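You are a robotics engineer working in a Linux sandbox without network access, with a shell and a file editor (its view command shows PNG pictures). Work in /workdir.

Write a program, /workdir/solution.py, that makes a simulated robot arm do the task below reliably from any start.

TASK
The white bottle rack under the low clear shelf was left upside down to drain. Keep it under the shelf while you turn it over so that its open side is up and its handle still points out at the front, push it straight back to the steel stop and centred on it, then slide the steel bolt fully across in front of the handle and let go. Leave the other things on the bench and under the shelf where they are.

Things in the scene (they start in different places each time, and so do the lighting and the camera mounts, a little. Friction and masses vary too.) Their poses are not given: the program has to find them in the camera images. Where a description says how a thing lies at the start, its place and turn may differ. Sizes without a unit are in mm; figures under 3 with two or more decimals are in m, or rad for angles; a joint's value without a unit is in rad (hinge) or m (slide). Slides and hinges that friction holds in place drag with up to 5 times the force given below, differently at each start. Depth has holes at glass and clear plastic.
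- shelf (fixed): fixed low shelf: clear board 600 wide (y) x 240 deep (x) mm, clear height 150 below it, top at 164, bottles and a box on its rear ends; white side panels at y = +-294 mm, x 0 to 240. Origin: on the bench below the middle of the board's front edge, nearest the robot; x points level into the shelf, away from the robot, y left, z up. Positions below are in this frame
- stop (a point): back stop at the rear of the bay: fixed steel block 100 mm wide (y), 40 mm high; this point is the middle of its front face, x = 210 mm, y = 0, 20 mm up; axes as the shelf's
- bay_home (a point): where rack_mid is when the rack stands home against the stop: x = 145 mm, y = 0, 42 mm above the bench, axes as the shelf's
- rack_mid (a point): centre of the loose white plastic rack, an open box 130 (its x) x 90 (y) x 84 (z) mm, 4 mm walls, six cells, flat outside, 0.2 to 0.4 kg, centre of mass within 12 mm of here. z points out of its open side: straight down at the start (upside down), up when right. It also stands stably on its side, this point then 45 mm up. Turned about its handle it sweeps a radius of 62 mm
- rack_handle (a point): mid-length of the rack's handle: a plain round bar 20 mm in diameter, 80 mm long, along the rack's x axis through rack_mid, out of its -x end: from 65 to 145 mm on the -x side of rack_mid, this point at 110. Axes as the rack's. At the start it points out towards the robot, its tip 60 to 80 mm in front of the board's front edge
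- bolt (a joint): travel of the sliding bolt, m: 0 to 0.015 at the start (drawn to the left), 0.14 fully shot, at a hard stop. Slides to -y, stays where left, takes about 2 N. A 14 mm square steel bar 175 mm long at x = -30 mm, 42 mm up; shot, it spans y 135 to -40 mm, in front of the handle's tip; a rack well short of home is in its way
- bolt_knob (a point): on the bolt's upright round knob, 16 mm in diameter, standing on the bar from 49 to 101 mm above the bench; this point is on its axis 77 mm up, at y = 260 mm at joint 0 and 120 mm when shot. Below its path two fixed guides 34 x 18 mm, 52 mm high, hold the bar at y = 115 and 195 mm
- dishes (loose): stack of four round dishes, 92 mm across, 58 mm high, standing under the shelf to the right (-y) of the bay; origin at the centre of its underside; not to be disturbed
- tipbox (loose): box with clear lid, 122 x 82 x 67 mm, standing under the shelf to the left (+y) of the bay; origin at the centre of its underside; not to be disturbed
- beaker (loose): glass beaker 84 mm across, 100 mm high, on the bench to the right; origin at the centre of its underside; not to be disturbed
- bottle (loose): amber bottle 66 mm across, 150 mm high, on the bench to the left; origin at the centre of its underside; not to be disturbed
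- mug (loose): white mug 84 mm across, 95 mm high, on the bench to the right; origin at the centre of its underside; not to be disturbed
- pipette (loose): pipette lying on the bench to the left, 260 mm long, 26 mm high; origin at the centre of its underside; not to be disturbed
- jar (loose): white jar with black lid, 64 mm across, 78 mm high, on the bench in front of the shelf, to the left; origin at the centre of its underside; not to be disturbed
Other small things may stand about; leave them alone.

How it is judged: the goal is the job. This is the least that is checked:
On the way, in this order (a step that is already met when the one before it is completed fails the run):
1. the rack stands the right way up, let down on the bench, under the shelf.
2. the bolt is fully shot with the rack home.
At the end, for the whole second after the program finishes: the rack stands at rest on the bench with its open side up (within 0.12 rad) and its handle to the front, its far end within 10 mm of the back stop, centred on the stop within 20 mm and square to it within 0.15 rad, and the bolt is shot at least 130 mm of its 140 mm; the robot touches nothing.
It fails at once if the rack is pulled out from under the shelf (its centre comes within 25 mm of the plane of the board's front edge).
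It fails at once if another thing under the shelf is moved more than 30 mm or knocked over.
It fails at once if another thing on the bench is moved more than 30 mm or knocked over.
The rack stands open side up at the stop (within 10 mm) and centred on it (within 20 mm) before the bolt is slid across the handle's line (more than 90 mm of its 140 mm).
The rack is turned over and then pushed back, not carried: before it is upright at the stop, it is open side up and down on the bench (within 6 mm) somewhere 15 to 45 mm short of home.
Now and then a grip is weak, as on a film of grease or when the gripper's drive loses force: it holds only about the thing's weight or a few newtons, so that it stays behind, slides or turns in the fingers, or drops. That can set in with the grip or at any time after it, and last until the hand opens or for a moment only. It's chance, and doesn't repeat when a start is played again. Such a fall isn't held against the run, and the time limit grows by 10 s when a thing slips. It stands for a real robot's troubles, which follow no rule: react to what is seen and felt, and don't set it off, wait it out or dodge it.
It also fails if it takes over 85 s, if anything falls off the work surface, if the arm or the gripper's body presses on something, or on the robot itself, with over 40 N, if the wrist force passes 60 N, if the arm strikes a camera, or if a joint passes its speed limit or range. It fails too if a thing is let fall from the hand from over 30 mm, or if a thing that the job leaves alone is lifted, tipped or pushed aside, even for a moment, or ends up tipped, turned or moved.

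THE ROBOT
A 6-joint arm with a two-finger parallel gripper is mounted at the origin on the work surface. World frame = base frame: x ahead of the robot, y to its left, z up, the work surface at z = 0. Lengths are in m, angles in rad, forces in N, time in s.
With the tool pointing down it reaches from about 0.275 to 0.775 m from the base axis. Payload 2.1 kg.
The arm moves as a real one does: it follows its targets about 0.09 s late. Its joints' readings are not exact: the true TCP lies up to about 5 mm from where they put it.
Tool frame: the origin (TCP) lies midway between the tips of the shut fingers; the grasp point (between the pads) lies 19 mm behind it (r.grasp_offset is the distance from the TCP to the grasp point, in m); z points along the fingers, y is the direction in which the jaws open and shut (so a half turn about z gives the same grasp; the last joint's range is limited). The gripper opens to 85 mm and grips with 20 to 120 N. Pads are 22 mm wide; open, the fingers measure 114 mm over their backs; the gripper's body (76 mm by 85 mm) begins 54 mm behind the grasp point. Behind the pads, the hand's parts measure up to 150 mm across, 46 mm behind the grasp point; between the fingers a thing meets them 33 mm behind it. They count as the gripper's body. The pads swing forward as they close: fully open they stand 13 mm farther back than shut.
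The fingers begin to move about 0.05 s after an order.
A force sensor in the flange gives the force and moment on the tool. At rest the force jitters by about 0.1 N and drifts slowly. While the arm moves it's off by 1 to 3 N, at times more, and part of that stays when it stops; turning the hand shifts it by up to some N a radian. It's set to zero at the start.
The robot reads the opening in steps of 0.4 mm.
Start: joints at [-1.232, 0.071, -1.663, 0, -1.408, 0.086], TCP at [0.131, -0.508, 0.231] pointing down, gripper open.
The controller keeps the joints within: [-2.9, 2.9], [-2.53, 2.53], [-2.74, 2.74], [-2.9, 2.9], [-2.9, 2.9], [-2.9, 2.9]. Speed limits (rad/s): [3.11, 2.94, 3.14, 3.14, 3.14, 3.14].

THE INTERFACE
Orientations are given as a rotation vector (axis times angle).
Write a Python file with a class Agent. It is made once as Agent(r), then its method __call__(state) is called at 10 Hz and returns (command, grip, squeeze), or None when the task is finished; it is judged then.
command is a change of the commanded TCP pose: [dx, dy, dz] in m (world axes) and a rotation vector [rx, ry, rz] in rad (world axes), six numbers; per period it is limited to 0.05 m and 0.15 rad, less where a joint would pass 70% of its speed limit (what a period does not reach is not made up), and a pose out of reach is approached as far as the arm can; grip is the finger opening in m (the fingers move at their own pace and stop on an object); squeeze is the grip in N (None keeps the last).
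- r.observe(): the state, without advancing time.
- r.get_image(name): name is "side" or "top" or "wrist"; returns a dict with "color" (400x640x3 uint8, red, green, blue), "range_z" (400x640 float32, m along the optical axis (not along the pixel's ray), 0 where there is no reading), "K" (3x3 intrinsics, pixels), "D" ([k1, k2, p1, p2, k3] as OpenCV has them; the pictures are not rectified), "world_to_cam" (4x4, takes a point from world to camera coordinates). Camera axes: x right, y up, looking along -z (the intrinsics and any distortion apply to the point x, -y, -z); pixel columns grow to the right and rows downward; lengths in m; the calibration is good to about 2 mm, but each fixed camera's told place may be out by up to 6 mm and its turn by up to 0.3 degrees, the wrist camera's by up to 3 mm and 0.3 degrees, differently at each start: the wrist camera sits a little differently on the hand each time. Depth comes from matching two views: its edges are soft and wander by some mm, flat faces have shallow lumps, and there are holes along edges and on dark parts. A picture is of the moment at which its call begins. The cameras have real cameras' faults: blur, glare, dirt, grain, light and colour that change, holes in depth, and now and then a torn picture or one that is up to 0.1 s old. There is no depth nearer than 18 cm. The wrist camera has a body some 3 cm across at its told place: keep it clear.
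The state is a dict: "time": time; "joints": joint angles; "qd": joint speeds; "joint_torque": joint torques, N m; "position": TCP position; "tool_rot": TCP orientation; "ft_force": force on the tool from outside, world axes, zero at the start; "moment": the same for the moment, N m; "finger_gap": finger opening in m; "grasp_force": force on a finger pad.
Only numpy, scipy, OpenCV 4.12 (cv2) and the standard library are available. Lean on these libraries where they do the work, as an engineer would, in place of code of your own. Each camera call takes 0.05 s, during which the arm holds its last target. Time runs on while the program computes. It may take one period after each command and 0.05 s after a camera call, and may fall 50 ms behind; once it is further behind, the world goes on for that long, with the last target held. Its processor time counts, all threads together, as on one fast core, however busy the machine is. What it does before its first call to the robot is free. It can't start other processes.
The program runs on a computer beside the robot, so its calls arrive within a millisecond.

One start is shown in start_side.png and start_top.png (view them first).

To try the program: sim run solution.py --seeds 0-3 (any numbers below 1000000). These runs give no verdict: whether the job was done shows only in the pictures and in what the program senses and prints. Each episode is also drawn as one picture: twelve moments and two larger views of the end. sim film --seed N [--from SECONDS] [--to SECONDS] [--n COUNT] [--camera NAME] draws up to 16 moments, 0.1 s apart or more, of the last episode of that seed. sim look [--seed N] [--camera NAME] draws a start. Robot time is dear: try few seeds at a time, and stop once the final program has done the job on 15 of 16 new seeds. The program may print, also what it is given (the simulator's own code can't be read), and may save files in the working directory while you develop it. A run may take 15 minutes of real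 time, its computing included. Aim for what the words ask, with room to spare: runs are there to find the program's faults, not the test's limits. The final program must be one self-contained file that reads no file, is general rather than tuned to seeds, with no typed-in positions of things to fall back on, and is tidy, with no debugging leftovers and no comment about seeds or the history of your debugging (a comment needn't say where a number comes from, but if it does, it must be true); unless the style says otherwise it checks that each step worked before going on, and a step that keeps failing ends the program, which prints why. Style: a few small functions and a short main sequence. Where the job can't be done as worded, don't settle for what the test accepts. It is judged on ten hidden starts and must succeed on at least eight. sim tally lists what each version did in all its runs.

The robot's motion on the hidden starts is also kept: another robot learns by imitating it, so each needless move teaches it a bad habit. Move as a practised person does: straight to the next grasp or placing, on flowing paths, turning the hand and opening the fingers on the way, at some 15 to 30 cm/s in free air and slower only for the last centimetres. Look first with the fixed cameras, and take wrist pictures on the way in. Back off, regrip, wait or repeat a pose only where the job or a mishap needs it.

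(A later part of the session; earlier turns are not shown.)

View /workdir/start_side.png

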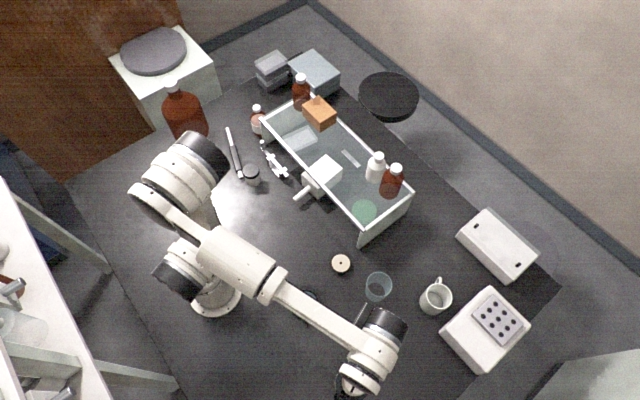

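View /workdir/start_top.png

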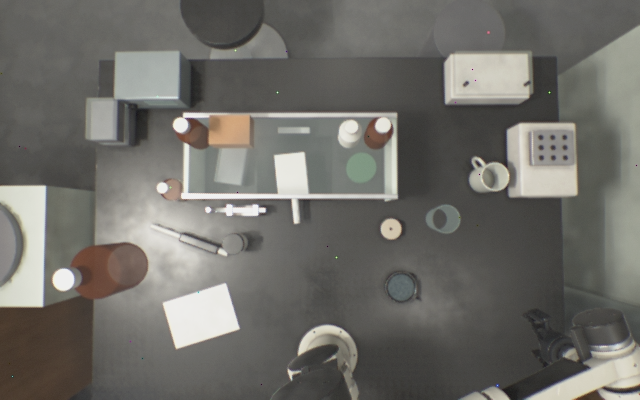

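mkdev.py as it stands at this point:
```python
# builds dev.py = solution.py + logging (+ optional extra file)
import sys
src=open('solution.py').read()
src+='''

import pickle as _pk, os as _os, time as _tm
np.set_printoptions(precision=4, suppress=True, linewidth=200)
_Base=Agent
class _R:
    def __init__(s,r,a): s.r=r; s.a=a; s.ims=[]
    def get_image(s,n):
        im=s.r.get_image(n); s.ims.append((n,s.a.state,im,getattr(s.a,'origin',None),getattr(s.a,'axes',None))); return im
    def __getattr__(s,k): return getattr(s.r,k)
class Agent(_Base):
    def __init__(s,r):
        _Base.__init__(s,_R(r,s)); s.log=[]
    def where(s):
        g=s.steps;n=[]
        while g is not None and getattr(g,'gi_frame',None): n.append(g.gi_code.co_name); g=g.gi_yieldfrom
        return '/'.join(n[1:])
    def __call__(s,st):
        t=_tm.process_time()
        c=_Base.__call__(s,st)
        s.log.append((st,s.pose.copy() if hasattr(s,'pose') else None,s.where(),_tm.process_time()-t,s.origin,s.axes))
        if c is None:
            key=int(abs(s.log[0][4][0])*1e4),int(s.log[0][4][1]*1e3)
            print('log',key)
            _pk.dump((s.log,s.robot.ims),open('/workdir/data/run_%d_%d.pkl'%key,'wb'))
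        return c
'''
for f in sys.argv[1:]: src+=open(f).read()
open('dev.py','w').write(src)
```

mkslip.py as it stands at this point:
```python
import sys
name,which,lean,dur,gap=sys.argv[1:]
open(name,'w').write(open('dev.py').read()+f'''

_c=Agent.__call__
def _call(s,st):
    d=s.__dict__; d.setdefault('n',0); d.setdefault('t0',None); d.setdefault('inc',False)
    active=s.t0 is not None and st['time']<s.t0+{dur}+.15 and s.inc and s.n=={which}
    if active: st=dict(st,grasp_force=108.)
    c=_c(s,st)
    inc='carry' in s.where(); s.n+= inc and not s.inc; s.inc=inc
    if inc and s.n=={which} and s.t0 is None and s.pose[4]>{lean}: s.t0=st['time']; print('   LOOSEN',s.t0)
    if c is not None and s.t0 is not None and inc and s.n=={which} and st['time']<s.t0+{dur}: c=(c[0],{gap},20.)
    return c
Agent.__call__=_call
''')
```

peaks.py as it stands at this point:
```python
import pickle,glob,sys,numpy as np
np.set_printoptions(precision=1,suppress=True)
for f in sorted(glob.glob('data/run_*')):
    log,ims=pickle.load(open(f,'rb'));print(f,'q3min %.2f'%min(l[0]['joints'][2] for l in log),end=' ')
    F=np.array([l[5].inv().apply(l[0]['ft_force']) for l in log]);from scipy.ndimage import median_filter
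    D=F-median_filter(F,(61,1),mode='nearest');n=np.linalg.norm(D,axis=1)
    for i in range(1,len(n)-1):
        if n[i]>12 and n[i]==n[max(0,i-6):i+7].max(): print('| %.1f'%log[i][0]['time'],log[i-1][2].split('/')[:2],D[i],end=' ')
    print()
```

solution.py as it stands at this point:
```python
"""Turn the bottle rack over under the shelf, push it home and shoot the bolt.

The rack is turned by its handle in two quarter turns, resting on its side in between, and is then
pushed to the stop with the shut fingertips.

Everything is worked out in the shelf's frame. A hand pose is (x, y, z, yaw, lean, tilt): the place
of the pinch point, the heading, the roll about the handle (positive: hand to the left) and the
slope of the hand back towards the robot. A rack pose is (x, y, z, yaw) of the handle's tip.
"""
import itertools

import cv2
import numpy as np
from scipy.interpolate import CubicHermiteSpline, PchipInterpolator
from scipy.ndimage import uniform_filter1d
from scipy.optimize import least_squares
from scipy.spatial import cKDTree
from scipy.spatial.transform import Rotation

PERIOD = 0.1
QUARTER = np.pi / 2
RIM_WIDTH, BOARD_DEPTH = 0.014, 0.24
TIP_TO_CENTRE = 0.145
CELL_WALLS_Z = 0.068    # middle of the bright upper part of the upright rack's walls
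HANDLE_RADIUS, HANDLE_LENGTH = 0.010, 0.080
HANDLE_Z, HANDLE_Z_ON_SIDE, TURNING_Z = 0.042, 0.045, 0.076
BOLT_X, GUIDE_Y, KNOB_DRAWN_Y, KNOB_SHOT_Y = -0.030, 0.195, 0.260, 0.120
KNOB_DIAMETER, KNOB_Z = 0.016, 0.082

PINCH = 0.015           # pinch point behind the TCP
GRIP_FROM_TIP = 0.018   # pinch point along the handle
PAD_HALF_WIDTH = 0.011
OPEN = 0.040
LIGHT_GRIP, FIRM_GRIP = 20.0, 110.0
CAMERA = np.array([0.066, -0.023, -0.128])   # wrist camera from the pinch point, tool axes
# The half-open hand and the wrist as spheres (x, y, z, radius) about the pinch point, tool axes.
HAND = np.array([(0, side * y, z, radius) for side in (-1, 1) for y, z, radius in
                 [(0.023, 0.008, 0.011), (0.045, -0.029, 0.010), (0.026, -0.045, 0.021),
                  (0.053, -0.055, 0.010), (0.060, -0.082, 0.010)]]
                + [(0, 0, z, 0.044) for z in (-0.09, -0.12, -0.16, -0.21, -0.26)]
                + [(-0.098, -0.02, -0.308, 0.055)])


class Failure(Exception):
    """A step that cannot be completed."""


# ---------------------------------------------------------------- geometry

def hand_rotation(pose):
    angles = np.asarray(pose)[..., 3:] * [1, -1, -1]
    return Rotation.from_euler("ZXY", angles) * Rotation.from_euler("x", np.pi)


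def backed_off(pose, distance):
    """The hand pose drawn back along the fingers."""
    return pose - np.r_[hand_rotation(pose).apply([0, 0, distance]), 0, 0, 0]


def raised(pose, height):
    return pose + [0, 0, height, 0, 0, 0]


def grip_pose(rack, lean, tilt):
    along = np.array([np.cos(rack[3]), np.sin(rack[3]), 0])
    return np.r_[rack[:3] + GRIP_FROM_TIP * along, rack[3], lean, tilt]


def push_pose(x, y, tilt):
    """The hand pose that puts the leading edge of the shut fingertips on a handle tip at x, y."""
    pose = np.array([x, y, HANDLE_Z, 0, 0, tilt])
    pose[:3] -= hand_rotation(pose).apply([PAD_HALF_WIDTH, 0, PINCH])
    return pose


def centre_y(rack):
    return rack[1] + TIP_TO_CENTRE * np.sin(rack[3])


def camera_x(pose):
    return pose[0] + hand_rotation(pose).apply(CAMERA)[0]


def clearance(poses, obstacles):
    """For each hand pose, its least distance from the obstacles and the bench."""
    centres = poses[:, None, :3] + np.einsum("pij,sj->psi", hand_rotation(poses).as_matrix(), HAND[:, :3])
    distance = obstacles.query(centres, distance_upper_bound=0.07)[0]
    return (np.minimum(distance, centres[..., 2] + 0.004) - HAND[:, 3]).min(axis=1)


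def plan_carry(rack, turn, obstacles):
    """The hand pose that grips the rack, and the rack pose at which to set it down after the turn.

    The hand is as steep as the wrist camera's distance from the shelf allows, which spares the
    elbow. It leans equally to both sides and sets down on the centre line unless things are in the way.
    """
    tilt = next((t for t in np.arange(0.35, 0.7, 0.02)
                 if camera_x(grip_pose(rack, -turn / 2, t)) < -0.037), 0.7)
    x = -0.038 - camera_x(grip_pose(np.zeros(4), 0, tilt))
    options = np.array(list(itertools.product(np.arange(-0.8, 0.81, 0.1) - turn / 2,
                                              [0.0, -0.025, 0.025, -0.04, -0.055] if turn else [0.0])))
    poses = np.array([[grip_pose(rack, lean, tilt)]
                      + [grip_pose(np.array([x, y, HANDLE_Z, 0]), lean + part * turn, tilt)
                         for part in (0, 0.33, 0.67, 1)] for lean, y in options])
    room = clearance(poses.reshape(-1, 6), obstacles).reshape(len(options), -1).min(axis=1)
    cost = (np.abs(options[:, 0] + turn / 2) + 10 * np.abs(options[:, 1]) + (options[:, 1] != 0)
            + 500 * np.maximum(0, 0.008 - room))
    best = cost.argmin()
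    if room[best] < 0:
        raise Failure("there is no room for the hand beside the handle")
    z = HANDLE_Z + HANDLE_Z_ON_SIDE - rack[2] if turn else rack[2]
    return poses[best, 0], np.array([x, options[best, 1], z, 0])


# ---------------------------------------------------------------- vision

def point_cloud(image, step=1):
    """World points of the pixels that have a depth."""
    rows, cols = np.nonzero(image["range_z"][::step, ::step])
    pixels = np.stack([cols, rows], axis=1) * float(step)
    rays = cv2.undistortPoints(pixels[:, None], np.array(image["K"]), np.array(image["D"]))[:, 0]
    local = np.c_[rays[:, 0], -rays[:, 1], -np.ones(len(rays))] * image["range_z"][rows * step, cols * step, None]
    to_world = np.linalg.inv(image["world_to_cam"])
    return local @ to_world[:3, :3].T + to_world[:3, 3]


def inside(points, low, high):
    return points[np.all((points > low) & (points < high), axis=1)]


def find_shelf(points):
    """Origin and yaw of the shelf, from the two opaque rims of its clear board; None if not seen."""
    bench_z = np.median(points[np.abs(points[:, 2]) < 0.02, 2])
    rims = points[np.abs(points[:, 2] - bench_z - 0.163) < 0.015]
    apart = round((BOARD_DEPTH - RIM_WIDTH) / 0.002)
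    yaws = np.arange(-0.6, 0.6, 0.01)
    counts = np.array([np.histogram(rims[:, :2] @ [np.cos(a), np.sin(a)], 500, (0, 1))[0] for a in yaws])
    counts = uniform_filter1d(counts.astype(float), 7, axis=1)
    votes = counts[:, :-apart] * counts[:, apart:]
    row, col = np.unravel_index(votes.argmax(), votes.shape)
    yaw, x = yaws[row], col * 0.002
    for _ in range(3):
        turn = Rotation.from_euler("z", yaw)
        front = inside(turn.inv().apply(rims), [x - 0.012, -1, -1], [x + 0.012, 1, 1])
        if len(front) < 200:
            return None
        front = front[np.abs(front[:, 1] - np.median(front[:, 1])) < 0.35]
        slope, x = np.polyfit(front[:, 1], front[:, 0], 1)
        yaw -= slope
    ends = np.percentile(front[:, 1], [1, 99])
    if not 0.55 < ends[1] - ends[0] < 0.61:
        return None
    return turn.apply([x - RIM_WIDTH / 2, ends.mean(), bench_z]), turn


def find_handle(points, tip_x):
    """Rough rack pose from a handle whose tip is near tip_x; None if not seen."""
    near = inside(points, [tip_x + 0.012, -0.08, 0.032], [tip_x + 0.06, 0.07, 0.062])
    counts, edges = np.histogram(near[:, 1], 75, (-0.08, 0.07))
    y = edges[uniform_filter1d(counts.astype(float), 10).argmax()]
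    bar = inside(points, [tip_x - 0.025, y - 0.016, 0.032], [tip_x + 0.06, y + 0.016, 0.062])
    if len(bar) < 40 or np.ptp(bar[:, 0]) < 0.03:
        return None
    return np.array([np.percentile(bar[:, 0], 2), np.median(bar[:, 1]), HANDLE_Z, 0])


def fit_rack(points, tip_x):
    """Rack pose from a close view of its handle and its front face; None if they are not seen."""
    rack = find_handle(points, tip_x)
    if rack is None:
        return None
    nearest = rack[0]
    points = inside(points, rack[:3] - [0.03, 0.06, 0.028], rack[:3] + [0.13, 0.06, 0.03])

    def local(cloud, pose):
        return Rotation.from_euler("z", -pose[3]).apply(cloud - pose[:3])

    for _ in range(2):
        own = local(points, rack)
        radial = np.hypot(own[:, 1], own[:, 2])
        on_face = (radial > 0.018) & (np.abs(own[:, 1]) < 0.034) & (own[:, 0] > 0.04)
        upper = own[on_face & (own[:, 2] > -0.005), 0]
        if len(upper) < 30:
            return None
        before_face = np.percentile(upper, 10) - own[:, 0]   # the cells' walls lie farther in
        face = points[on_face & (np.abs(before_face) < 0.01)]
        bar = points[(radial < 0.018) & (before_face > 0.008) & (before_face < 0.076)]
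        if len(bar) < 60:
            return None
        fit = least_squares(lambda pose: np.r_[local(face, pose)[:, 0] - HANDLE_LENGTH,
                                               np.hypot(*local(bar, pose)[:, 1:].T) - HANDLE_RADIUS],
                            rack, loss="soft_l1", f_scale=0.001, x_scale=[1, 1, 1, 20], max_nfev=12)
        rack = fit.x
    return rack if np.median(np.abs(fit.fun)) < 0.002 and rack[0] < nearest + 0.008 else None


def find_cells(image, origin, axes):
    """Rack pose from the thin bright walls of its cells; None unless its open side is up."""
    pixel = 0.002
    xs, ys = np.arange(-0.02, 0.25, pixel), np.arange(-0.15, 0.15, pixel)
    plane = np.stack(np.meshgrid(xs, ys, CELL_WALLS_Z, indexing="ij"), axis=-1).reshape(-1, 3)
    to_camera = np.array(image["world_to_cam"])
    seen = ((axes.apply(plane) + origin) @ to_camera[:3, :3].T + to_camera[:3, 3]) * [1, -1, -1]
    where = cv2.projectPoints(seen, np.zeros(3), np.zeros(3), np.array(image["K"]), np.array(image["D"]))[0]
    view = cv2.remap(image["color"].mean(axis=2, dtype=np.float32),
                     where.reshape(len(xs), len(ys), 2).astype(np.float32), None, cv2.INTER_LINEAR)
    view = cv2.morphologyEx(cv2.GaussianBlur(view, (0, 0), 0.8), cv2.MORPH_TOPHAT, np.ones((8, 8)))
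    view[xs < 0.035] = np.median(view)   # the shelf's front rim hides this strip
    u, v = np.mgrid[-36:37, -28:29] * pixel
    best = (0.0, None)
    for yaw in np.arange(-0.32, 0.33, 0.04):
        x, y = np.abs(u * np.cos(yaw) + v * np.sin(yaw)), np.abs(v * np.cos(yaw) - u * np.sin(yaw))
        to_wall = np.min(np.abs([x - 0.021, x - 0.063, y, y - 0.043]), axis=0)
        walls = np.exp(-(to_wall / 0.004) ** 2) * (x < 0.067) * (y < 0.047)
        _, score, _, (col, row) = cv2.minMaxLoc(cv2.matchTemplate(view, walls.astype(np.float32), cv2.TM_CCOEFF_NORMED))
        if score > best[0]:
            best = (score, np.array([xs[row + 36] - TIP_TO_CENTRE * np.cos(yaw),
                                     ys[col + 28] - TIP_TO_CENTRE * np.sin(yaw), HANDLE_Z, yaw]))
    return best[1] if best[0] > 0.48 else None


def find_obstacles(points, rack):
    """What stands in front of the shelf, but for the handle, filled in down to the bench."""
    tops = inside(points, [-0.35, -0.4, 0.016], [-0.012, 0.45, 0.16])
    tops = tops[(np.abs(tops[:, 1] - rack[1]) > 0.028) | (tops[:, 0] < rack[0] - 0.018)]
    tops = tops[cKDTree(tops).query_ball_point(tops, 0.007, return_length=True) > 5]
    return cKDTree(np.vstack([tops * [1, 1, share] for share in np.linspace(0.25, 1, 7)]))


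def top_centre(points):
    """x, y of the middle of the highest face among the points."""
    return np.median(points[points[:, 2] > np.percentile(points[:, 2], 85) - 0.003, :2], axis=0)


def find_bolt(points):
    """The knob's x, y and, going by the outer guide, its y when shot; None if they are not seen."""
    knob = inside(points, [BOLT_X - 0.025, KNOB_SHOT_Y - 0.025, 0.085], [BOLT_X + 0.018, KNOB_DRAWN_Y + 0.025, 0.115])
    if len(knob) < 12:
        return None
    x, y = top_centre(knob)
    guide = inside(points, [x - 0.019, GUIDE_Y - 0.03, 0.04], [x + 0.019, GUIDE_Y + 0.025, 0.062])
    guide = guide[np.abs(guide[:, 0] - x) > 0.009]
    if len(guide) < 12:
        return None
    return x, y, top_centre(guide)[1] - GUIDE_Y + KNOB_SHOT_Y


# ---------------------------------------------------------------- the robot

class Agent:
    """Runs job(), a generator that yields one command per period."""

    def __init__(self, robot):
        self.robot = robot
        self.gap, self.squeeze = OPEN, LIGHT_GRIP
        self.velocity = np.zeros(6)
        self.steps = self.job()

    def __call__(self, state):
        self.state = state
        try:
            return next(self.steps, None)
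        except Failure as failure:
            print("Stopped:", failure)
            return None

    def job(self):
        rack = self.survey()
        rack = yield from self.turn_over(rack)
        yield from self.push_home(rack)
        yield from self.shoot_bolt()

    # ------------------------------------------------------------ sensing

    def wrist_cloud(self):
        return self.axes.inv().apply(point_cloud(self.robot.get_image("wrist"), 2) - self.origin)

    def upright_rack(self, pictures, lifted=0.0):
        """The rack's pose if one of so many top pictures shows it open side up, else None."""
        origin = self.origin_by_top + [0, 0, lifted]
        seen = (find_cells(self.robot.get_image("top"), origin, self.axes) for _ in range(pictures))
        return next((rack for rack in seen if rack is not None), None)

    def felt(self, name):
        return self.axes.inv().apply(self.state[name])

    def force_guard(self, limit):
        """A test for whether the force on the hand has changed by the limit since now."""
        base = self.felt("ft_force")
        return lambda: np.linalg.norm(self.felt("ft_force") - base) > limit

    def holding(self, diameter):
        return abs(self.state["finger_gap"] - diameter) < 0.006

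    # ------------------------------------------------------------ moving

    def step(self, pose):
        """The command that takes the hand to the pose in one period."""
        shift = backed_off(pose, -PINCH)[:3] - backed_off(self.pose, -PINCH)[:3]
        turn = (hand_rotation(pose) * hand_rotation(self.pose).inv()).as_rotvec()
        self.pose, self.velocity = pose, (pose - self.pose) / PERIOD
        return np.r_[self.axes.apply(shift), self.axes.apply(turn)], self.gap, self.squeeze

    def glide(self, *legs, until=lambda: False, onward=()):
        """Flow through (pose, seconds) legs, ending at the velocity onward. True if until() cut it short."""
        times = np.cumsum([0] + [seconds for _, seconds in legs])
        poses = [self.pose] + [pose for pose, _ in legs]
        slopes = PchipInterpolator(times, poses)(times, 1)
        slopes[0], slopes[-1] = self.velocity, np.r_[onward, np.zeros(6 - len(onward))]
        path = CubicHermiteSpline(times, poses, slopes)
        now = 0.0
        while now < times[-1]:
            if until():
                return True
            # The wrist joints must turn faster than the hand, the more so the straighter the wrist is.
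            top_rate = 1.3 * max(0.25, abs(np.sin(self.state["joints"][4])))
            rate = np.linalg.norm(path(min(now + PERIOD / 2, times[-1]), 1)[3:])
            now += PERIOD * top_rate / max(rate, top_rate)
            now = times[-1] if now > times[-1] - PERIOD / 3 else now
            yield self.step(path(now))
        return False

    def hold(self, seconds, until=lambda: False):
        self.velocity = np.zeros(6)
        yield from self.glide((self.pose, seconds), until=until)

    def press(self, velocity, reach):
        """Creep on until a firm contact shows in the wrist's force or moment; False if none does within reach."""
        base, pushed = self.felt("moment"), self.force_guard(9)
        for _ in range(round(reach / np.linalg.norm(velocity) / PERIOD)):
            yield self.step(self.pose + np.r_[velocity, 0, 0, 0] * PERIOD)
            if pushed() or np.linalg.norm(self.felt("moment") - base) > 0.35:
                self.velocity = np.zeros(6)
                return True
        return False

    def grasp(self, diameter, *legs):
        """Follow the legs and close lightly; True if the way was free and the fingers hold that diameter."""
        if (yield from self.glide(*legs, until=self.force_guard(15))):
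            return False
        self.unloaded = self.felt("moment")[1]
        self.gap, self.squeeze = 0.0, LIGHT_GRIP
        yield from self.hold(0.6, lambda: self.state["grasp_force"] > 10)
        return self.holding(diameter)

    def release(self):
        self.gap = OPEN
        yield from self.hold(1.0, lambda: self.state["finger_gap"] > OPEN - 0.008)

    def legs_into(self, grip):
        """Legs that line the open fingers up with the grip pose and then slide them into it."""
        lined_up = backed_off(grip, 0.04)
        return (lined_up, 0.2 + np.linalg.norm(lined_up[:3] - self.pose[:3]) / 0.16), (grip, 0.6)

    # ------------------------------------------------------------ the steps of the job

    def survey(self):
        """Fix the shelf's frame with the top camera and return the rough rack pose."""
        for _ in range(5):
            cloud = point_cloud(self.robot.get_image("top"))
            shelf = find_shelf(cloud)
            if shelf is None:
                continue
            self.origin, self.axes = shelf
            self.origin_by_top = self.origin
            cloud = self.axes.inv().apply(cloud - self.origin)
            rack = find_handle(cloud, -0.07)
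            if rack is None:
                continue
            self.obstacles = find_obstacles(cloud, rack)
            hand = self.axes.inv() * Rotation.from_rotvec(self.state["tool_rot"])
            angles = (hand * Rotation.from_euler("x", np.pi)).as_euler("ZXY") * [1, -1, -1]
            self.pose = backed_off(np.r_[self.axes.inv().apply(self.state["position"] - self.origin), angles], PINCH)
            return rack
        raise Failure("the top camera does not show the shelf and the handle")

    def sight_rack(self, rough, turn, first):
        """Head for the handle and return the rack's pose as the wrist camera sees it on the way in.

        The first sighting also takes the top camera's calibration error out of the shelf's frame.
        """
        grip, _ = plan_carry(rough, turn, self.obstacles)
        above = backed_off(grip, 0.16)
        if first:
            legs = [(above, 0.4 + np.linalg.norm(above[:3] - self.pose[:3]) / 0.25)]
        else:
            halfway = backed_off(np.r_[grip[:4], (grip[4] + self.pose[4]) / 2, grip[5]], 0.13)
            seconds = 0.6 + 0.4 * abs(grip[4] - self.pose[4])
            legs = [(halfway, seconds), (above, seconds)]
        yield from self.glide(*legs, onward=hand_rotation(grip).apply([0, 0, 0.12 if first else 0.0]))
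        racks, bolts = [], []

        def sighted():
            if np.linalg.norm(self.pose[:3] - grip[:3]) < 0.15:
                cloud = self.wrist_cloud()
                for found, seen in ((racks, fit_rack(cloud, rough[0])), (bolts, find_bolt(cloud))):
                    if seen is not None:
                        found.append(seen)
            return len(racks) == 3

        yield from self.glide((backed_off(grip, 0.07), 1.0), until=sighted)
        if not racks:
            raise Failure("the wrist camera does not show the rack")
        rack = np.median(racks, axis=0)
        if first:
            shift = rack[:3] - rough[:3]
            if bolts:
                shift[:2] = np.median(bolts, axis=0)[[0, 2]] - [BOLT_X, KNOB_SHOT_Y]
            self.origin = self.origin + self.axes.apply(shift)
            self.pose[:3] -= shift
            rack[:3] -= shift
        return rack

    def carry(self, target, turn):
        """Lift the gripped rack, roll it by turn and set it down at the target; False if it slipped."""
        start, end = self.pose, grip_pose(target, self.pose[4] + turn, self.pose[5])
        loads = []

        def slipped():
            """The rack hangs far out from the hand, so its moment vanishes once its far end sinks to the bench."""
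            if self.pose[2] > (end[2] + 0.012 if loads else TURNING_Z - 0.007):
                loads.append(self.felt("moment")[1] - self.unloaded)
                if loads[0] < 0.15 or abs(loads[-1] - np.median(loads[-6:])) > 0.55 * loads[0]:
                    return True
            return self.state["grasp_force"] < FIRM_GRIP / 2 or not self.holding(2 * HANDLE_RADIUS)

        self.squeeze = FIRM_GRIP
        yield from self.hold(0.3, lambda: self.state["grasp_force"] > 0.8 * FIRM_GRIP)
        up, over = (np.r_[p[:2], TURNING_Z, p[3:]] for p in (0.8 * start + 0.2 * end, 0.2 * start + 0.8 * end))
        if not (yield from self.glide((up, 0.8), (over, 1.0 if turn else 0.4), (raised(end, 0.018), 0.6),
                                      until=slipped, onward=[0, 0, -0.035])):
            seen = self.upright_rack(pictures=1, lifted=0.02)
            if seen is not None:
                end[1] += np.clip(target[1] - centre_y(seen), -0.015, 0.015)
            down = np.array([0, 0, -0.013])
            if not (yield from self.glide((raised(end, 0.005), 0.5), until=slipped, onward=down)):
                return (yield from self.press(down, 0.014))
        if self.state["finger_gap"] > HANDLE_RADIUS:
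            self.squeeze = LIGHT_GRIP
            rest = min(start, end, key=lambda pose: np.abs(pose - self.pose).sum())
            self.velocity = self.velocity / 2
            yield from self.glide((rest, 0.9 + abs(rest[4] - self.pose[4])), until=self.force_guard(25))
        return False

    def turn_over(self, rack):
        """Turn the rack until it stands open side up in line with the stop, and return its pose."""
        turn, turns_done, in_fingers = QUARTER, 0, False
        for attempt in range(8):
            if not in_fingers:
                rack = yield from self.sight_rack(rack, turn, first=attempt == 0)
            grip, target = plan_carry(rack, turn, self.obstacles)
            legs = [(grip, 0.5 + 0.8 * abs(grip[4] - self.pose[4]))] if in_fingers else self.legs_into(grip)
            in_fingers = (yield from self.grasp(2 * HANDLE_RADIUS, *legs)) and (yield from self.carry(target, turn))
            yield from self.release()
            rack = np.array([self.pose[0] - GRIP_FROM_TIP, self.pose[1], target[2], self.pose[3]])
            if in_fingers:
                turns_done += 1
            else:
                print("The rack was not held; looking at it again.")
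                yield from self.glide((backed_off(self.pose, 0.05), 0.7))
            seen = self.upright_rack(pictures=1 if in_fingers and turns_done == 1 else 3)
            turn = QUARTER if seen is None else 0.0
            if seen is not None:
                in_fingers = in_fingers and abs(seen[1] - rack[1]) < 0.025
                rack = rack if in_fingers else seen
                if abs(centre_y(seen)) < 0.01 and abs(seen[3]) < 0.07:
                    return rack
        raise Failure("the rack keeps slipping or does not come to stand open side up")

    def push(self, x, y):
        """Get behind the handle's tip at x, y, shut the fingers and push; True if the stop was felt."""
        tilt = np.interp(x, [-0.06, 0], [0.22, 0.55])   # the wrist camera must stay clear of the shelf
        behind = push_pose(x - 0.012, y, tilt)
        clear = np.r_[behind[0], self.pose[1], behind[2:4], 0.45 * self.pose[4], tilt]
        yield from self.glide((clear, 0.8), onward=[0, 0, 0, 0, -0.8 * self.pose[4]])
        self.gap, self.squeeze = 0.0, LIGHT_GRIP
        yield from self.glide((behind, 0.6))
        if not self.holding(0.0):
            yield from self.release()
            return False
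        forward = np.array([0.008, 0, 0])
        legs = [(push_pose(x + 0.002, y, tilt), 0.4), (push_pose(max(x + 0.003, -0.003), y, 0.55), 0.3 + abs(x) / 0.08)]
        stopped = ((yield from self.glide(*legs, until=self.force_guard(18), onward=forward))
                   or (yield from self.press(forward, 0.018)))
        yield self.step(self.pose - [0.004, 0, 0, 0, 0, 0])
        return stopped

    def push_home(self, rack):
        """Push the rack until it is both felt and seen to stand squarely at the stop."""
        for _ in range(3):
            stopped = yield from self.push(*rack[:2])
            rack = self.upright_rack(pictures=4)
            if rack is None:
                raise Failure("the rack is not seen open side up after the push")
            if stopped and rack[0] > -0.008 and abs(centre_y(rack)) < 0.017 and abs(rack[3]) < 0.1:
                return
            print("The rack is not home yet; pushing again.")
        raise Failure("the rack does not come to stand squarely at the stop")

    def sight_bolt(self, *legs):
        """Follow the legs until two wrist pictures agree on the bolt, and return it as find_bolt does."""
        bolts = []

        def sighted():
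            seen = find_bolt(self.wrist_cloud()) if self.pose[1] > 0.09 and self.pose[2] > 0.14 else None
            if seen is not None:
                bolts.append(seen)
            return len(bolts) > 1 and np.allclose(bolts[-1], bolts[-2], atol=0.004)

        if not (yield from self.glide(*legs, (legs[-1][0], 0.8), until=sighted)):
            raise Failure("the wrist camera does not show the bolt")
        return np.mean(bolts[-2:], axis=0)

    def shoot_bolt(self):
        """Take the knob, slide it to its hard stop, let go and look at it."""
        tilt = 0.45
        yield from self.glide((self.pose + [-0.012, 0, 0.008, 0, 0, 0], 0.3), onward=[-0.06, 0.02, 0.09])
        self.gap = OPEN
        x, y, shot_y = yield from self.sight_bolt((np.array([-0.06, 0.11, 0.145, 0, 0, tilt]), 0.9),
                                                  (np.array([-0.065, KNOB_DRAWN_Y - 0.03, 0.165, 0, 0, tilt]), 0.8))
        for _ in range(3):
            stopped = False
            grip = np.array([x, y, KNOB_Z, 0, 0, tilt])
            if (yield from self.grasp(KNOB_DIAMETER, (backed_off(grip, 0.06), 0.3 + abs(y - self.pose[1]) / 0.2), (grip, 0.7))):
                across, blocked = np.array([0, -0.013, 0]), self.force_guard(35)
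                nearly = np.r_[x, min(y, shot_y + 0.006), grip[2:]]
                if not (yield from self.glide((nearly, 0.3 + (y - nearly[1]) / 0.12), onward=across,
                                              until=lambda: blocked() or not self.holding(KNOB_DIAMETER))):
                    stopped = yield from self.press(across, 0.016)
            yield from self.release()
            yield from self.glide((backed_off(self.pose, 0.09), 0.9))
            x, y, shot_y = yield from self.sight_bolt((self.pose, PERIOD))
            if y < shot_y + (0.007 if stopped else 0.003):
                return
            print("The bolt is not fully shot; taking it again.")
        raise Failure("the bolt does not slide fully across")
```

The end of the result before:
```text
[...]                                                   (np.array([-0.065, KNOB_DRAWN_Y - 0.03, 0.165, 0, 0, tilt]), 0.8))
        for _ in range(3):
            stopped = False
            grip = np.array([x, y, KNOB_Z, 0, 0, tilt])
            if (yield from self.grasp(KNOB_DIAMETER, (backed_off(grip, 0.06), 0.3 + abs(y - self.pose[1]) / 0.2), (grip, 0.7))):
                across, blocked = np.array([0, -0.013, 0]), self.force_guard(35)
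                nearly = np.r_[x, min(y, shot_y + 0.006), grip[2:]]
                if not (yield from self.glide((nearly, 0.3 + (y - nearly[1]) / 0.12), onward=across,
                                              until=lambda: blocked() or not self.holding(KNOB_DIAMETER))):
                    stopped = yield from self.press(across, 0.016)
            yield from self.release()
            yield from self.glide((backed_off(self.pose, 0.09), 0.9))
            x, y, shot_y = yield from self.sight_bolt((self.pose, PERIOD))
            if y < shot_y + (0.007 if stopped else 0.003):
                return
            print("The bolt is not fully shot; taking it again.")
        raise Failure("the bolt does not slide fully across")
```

```bash
cd /workdir; python3 - <<'E'
s=open('solution.py').read()
def rep(a,b):
    global s
    assert s.count(a)==1,a
    s=s.replace(a,b)
rep('''        if self.state["finger_gap"] > HANDLE_RADIUS:
            self.squeeze = LIGHT_GRIP
            rest = min(start, end, key=lambda pose: np.abs(pose - self.pose).sum())
            self.velocity = self.velocity / 2
            yield from self.glide((rest, 0.9 + abs(rest[4] - self.pose[4])), until=self.force_guard(25))
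        return False
''','''        yield from self.ease_down(start, end)
        return False

    def ease_down(self, *rests):
        """After a slip, lower the handle, if it is still held, to the nearest of the resting poses."""
        if self.state["finger_gap"] > HANDLE_RADIUS:
            rest = min(rests, key=lambda pose: np.abs(pose - self.pose).sum())
            self.squeeze, self.velocity = LIGHT_GRIP, self.velocity / 2
            yield from self.glide((rest, 0.9 + abs(rest[4] - self.pose[4])), until=self.force_guard(25))
''')
rep('''        _, score, _, (col, row) = cv2.minMaxLoc(cv2.matchTemplate(view, walls.astype(np.float32), cv2.TM_CCOEFF_NORMED))
''','''        match = cv2.matchTemplate(view, walls.astype(np.float32), cv2.TM_CCOEFF_NORMED)
        _, score, _, (col, row) = cv2.minMaxLoc(match)
''')
rep('''            if (yield from self.grasp(KNOB_DIAMETER, (backed_off(grip, 0.06), 0.3 + abs(y - self.pose[1]) / 0.2), (grip, 0.7))):
                across, blocked = np.array([0, -0.013, 0]), self.force_guard(35)
                nearly = np.r_[x, min(y, shot_y + 0.006), grip[2:]]
                if not (yield from self.glide((nearly, 0.3 + (y - nearly[1]) / 0.12), onward=across,
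                                              until=lambda: blocked() or not self.holding(KNOB_DIAMETER))):
                    stopped = yield from self.press(across, 0.016)
''','''            legs = (backed_off(grip, 0.06), 0.3 + abs(y - self.pose[1]) / 0.2), (grip, 0.7)
            stopped = (yield from self.grasp(KNOB_DIAMETER, *legs)) and (yield from self.slide_knob(shot_y))
''')
rep('''            stopped = False
            grip = np.array([x, y, KNOB_Z''','''            grip = np.array([x, y, KNOB_Z''')
rep('''    def shoot_bolt(self):
''','''    def slide_knob(self, shot_y):
        """Slide the gripped knob across; True if its hard stop was felt."""
        travel = max(0.0, self.pose[1] - shot_y - 0.006)
        across, blocked = np.array([0, -0.013, 0]), self.force_guard(35)
        if (yield from self.glide((self.pose - [0, travel, 0, 0, 0, 0], 0.3 + travel / 0.12), onward=across,
                                  until=lambda: blocked() or not self.holding(KNOB_DIAMETER))):
            return False
        return (yield from self.press(across, 0.016))

    def shoot_bolt(self):
''')
rep('''        """Turn the rack until it stands open side up in line with the stop, and return its pose."""
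''','''        """Turn the rack until it stands open side up in line with the stop, and return its pose.

        Between turns the open fingers roll back round the handle. A rack that is already upright
        but out of line is moved across without a turn.
        """
''')
open('solution.py','w').write(s)
E
awk 'length>120' solution.py
cat > extra_score.py <<'E'

_mm=cv2.minMaxLoc
_sc=[]
def _mml(a):
    r=_mm(a); _sc.append(r[1]); return r
cv2.minMaxLoc=_mml
_fc=find_cells
def find_cells(*a):
    _sc.clear(); r=_fc(*a); print('         score %.2f'%max(_sc)); return r
E
rm data/run_*; python3 mkdev.py extra_trace.py extra_score.py
python3 mkslip.py slipA.py 1 -0.2 0.2 0.0205; python3 mkslip.py slipB.py 2 -0.15 0.2 0.0205; python3 mkslip.py slipC.py 1 0.2 9 0.021
sim run slipA.py --seeds 11 >a.txt & sim run slipB.py --seeds 6 >b.txt & sim run slipC.py --seeds 10 > c.txt; wait; cat a.txt b.txt c.txt; python3 peaks.py
```

```text
seed 11: ran (47.3 s)
  peaks (forces smoothed over 0.04 s; joint_speed as a share of its limit): {'wrist_N': 25.43, 'joint_speed': 0.54}
  printed:
         0.0 plan_carry (array([-0.0548,  0.0404,  0.042 ,  0.    , -0.7854,  0.37  ]), array([-0.0712,  0.    ,  0.045 ,  0.    ]))
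         2.6 fit_rack [-0.0751  0.0425  0.0349 -0.1012]
         2.8 fit_rack [-0.0752  0.0424  0.035  -0.0962]
         3.0 fit_rack [-0.0749  0.0424  0.0351 -0.0977]
         3.0 plan_carry (array([-0.0573,  0.0392,  0.042 , -0.0977, -0.7854,  0.35  ]), array([-0.0741,  0.    ,  0.045 ,  0.    ]))
       LOOSEN 5.7
    The rack was not held; looking at it again.
         8.2 find_cells None
             score 0.31
         8.2 find_cells None
             score 0.32
         8.2 find_cells None
             score 0.29
         8.2 plan_carry (array([-0.0574,  0.0374,  0.045 , -0.0977, -0.7854,  0.35  ]), array([-0.0741,  0.    ,  0.042 ,  0.    ]))
         9.8 fit_rack [-0.0688  0.0557  0.0419 -0.3224]
        10.0 fit_rack [-0.0688  0.0561  0.0419 -0.331 ]
        10.2 fit_rack [-0.0686  0.056   0.0422 -0.3301]
        10.2 plan_carry (array([-0.0518,  0.0502,  0.0419, -0.3301, -0.7854,  0.35  ]), array([-0.0741,  0.    ,  0.0451,  0.    ]))
    The rack was not held; looking at it again.
        14.5 find_cells None
             score 0.33
        14.5 find_cells None
             score 0.34
        14.5 find_cells None
             score 0.30
        14.5 plan_carry (array([-0.0528,  0.0443,  0.0451, -0.3301, -0.7854,  0.35  ]), array([-0.0741,  0.    ,  0.0419,  0.    ]))
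        16.1 fit_rack [-0.0667  0.0547  0.0413 -0.2782]
        16.3 fit_rack [-0.0665  0.0547  0.0415 -0.2822]
        16.4 fit_rack [-0.0666  0.0548  0.0416 -0.2817]
        16.4 plan_carry (array([-0.0493,  0.0497,  0.0415, -0.2817, -0.7854,  0.35  ]), array([-0.0741,  0.    ,  0.0455,  0.    ]))
        20.7 find_cells None
             score 0.32
        21.6 press True went [ 0.      0.     -0.0039] at [-0.0561  0.      0.0466]
        21.8 find_cells None
             score 0.29
        21.8 plan_carry (array([-0.0561,  0.    ,  0.0455,  0.    , -0.7854,  0.35  ]), array([-0.0741,  0.    ,  0.0415,  0.    ]))
        26.9 find_cells [-0.085  0.004  0.042 -0.   ]
             score 0.51
        27.6 press True went [ 0.      0.     -0.0013] at [-0.0561 -0.004   0.0452]
        27.8 find_cells [-0.083 -0.002  0.042 -0.   ]
             score 0.59
        32.0 press True went [0.0096 0.     0.    ] at [-0.0106 -0.004   0.049 ]
        32.1 find_cells [-0.0149 -0.0098  0.042   0.04  ]
             score 0.51
    The rack is not home yet; pushing again.
        35.6 press True went [0.0096 0.     0.    ] at [-0.0106 -0.0098  0.049 ]
        35.8 find_cells None
             score 0.47
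        35.8 find_cells [-0.0149 -0.0098  0.042   0.04  ]
             score 0.51
    The rack is not home yet; pushing again.
        39.4 press True went [0.0096 0.     0.    ] at [-0.0106 -0.0098  0.049 ]
        39.5 find_cells [-0.003 -0.002  0.042 -0.   ]
             score 0.51
        44.7 press True went [ 0.     -0.0078  0.    ] at [-0.027   0.1162  0.082 ]
    log (4849, -37)
seed 11 drawn, picture: /workdir/pics/film_33_11.png
1 run
seed 6: ran (34.05 s)
  peaks (forces smoothed over 0.04 s; joint_speed as a share of its limit): {'wrist_N': 36.62, 'joint_speed': 0.57}
  printed:
         0.0 plan_carry (array([-0.0441,  0.0099,  0.042 ,  0.    , -0.7854,  0.43  ]), array([-0.0626,  0.    ,  0.045 ,  0.    ]))
         2.6 fit_rack [-0.0659  0.0122  0.0355 -0.0403]
         2.8 fit_rack [-0.0657  0.0119  0.0356 -0.0385]
         3.0 fit_rack [-0.0655  0.0116  0.0356 -0.033 ]
         3.0 plan_carry (array([-0.0433,  0.0156,  0.042 , -0.0385, -0.7854,  0.41  ]), array([-0.0655,  0.    ,  0.045 ,  0.    ]))
         7.2 find_cells None
             score 0.32
         8.2 press True went [ 0.      0.     -0.0052] at [-0.0475  0.      0.0448]
         8.3 find_cells None
             score 0.34
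         8.3 plan_carry (array([-0.0475,  0.    ,  0.045 ,  0.    , -0.7854,  0.41  ]), array([-0.0655,  0.    ,  0.042 ,  0.    ]))
       LOOSEN 12.1
    The rack was not held; looking at it again.
        14.2 find_cells None
             score 0.31
        14.2 find_cells None
             score 0.32
        14.2 find_cells None
             score 0.30
        14.2 plan_carry (array([-0.0475,  0.    ,  0.042 ,  0.    , -0.7854,  0.41  ]), array([-0.0655,  0.    ,  0.045 ,  0.    ]))
        16.1 fit_rack [-0.0668  0.0013  0.045  -0.2368]
        16.2 fit_rack [-0.0668  0.0015  0.0452 -0.2388]
        16.4 fit_rack [-0.0667  0.0011  0.0453 -0.2332]
        16.4 plan_carry (array([-0.0493, -0.0029,  0.0452, -0.2368, -0.7854,  0.35  ]), array([-0.0741,  0.    ,  0.0418,  0.    ]))
        20.6 find_cells [-0.083 -0.006  0.042 -0.   ]
             score 0.64
        21.6 press True went [ 0.      0.     -0.0052] at [-0.0561  0.006   0.0416]
        21.8 find_cells [-0.081  0.     0.042 -0.   ]
             score 0.67
        26.1 press True went [0.0104 0.     0.    ] at [-0.0098  0.006   0.049 ]
        26.2 find_cells [-0.003  0.     0.042 -0.   ]
             score 0.72
        31.4 press True went [ 0.     -0.0078  0.    ] at [-0.027   0.1191  0.082 ]
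    log (4710, 46)
seed 6 drawn, picture: /workdir/pics/film_35_6.png
1 run
seed 10: ran (33.25 s)
  peaks (forces smoothed over 0.04 s; joint_speed as a share of its limit): {'wrist_N': 21.71, 'joint_speed': 0.6}
  printed:
         0.0 plan_carry (array([-0.0518, -0.0353,  0.042 ,  0.    , -0.7854,  0.39  ]), array([-0.0684,  0.    ,  0.045 ,  0.    ]))
         2.0 fit_rack [-0.0754 -0.0372  0.0473  0.0892]
         2.2 fit_rack [-0.0757 -0.0375  0.0472  0.0899]
         2.4 fit_rack [-0.0756 -0.0374  0.0473  0.0903]
         2.4 plan_carry (array([-0.0477, -0.029 ,  0.042 ,  0.0899, -0.7854,  0.47  ]), array([-0.0569,  0.    ,  0.045 ,  0.    ]))
    The rack was not held; looking at it again.
         6.0 find_cells None
             score 0.34
         6.0 find_cells None
             score 0.34
         6.0 find_cells None
             score 0.34
         6.0 plan_carry (array([-0.0477, -0.0273,  0.045 ,  0.0899, -0.7854,  0.47  ]), array([-0.0569,  0.    ,  0.042 ,  0.    ]))
         7.7 fit_rack [-0.0661 -0.0247  0.0419  0.0942]
         7.8 fit_rack [-0.066  -0.0247  0.0419  0.0927]
         8.0 fit_rack [-0.066  -0.0248  0.0421  0.0958]
         8.0 plan_carry (array([-0.0481, -0.023 ,  0.0419,  0.0942, -0.7854,  0.47  ]), array([-0.0569,  0.    ,  0.0451,  0.    ]))
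        12.3 find_cells None
             score 0.35
        13.4 press True went [ 0.      0.     -0.0078] at [-0.0389  0.      0.0423]
        13.7 find_cells None
             score 0.34
        13.7 plan_carry (array([-0.0389,  0.    ,  0.0451,  0.    , -0.7854,  0.47  ]), array([-0.0569,  0.    ,  0.0419,  0.    ]))
        19.3 find_cells [-0.0669  0.0038  0.042  -0.04  ]
             score 0.56
        20.2 press True went [ 0.      0.     -0.0052] at [-0.0389  0.002   0.0417]
        20.4 find_cells [-0.0649  0.0038  0.042  -0.04  ]
             score 0.61
        24.8 press True went [0.012 0.    0.   ] at [-0.0082  0.002   0.049 ]
        24.9 find_cells [-0.003 -0.004  0.042 -0.   ]
             score 0.67
        30.6 press True went [ 0.     -0.0117  0.    ] at [-0.0262  0.1148  0.082 ]
    log (5119, -135)
seed 10 drawn, picture: /workdir/pics/film_34_10.png
1 run
data/run_4710_46.pkl q3min -2.62 | 13.3 ['turn_over', 'carry'] [-16.8  -1.   26.6] | 26.1 ['push_home', 'push'] [-18.1   1.7  11.8] | 31.4 ['shoot_bolt', 'slide_knob'] [-9.6 13.4 -7.2] 
data/run_4849_-37.pkl q3min -2.60 | 6.2 ['turn_over', 'carry'] [-8.3  0.1 11.5] | 13.4 ['turn_over', 'carry'] [-7.9  0.8  9.5] | 24.3 ['turn_over', 'carry'] [-7.8 -3.3 10.4] | 32.0 ['push_home', 'push'] [-11.5   1.6   6.9] | 35.6 ['push_home', 'push'] [-16.7   1.9  12.2] | 39.4 ['push_home', 'push'] [-16.4   1.7  12.5] | 44.7 ['shoot_bolt', 'slide_knob'] [-17.5  17.4  -2.9] 
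data/run_5119_-135.pkl q3min -2.52 | 24.8 ['push_home', 'push'] [-12.8   0.    8.9] | 30.6 ['shoot_bolt', 'slide_knob'] [-8.2 18.5 -1.5]
```

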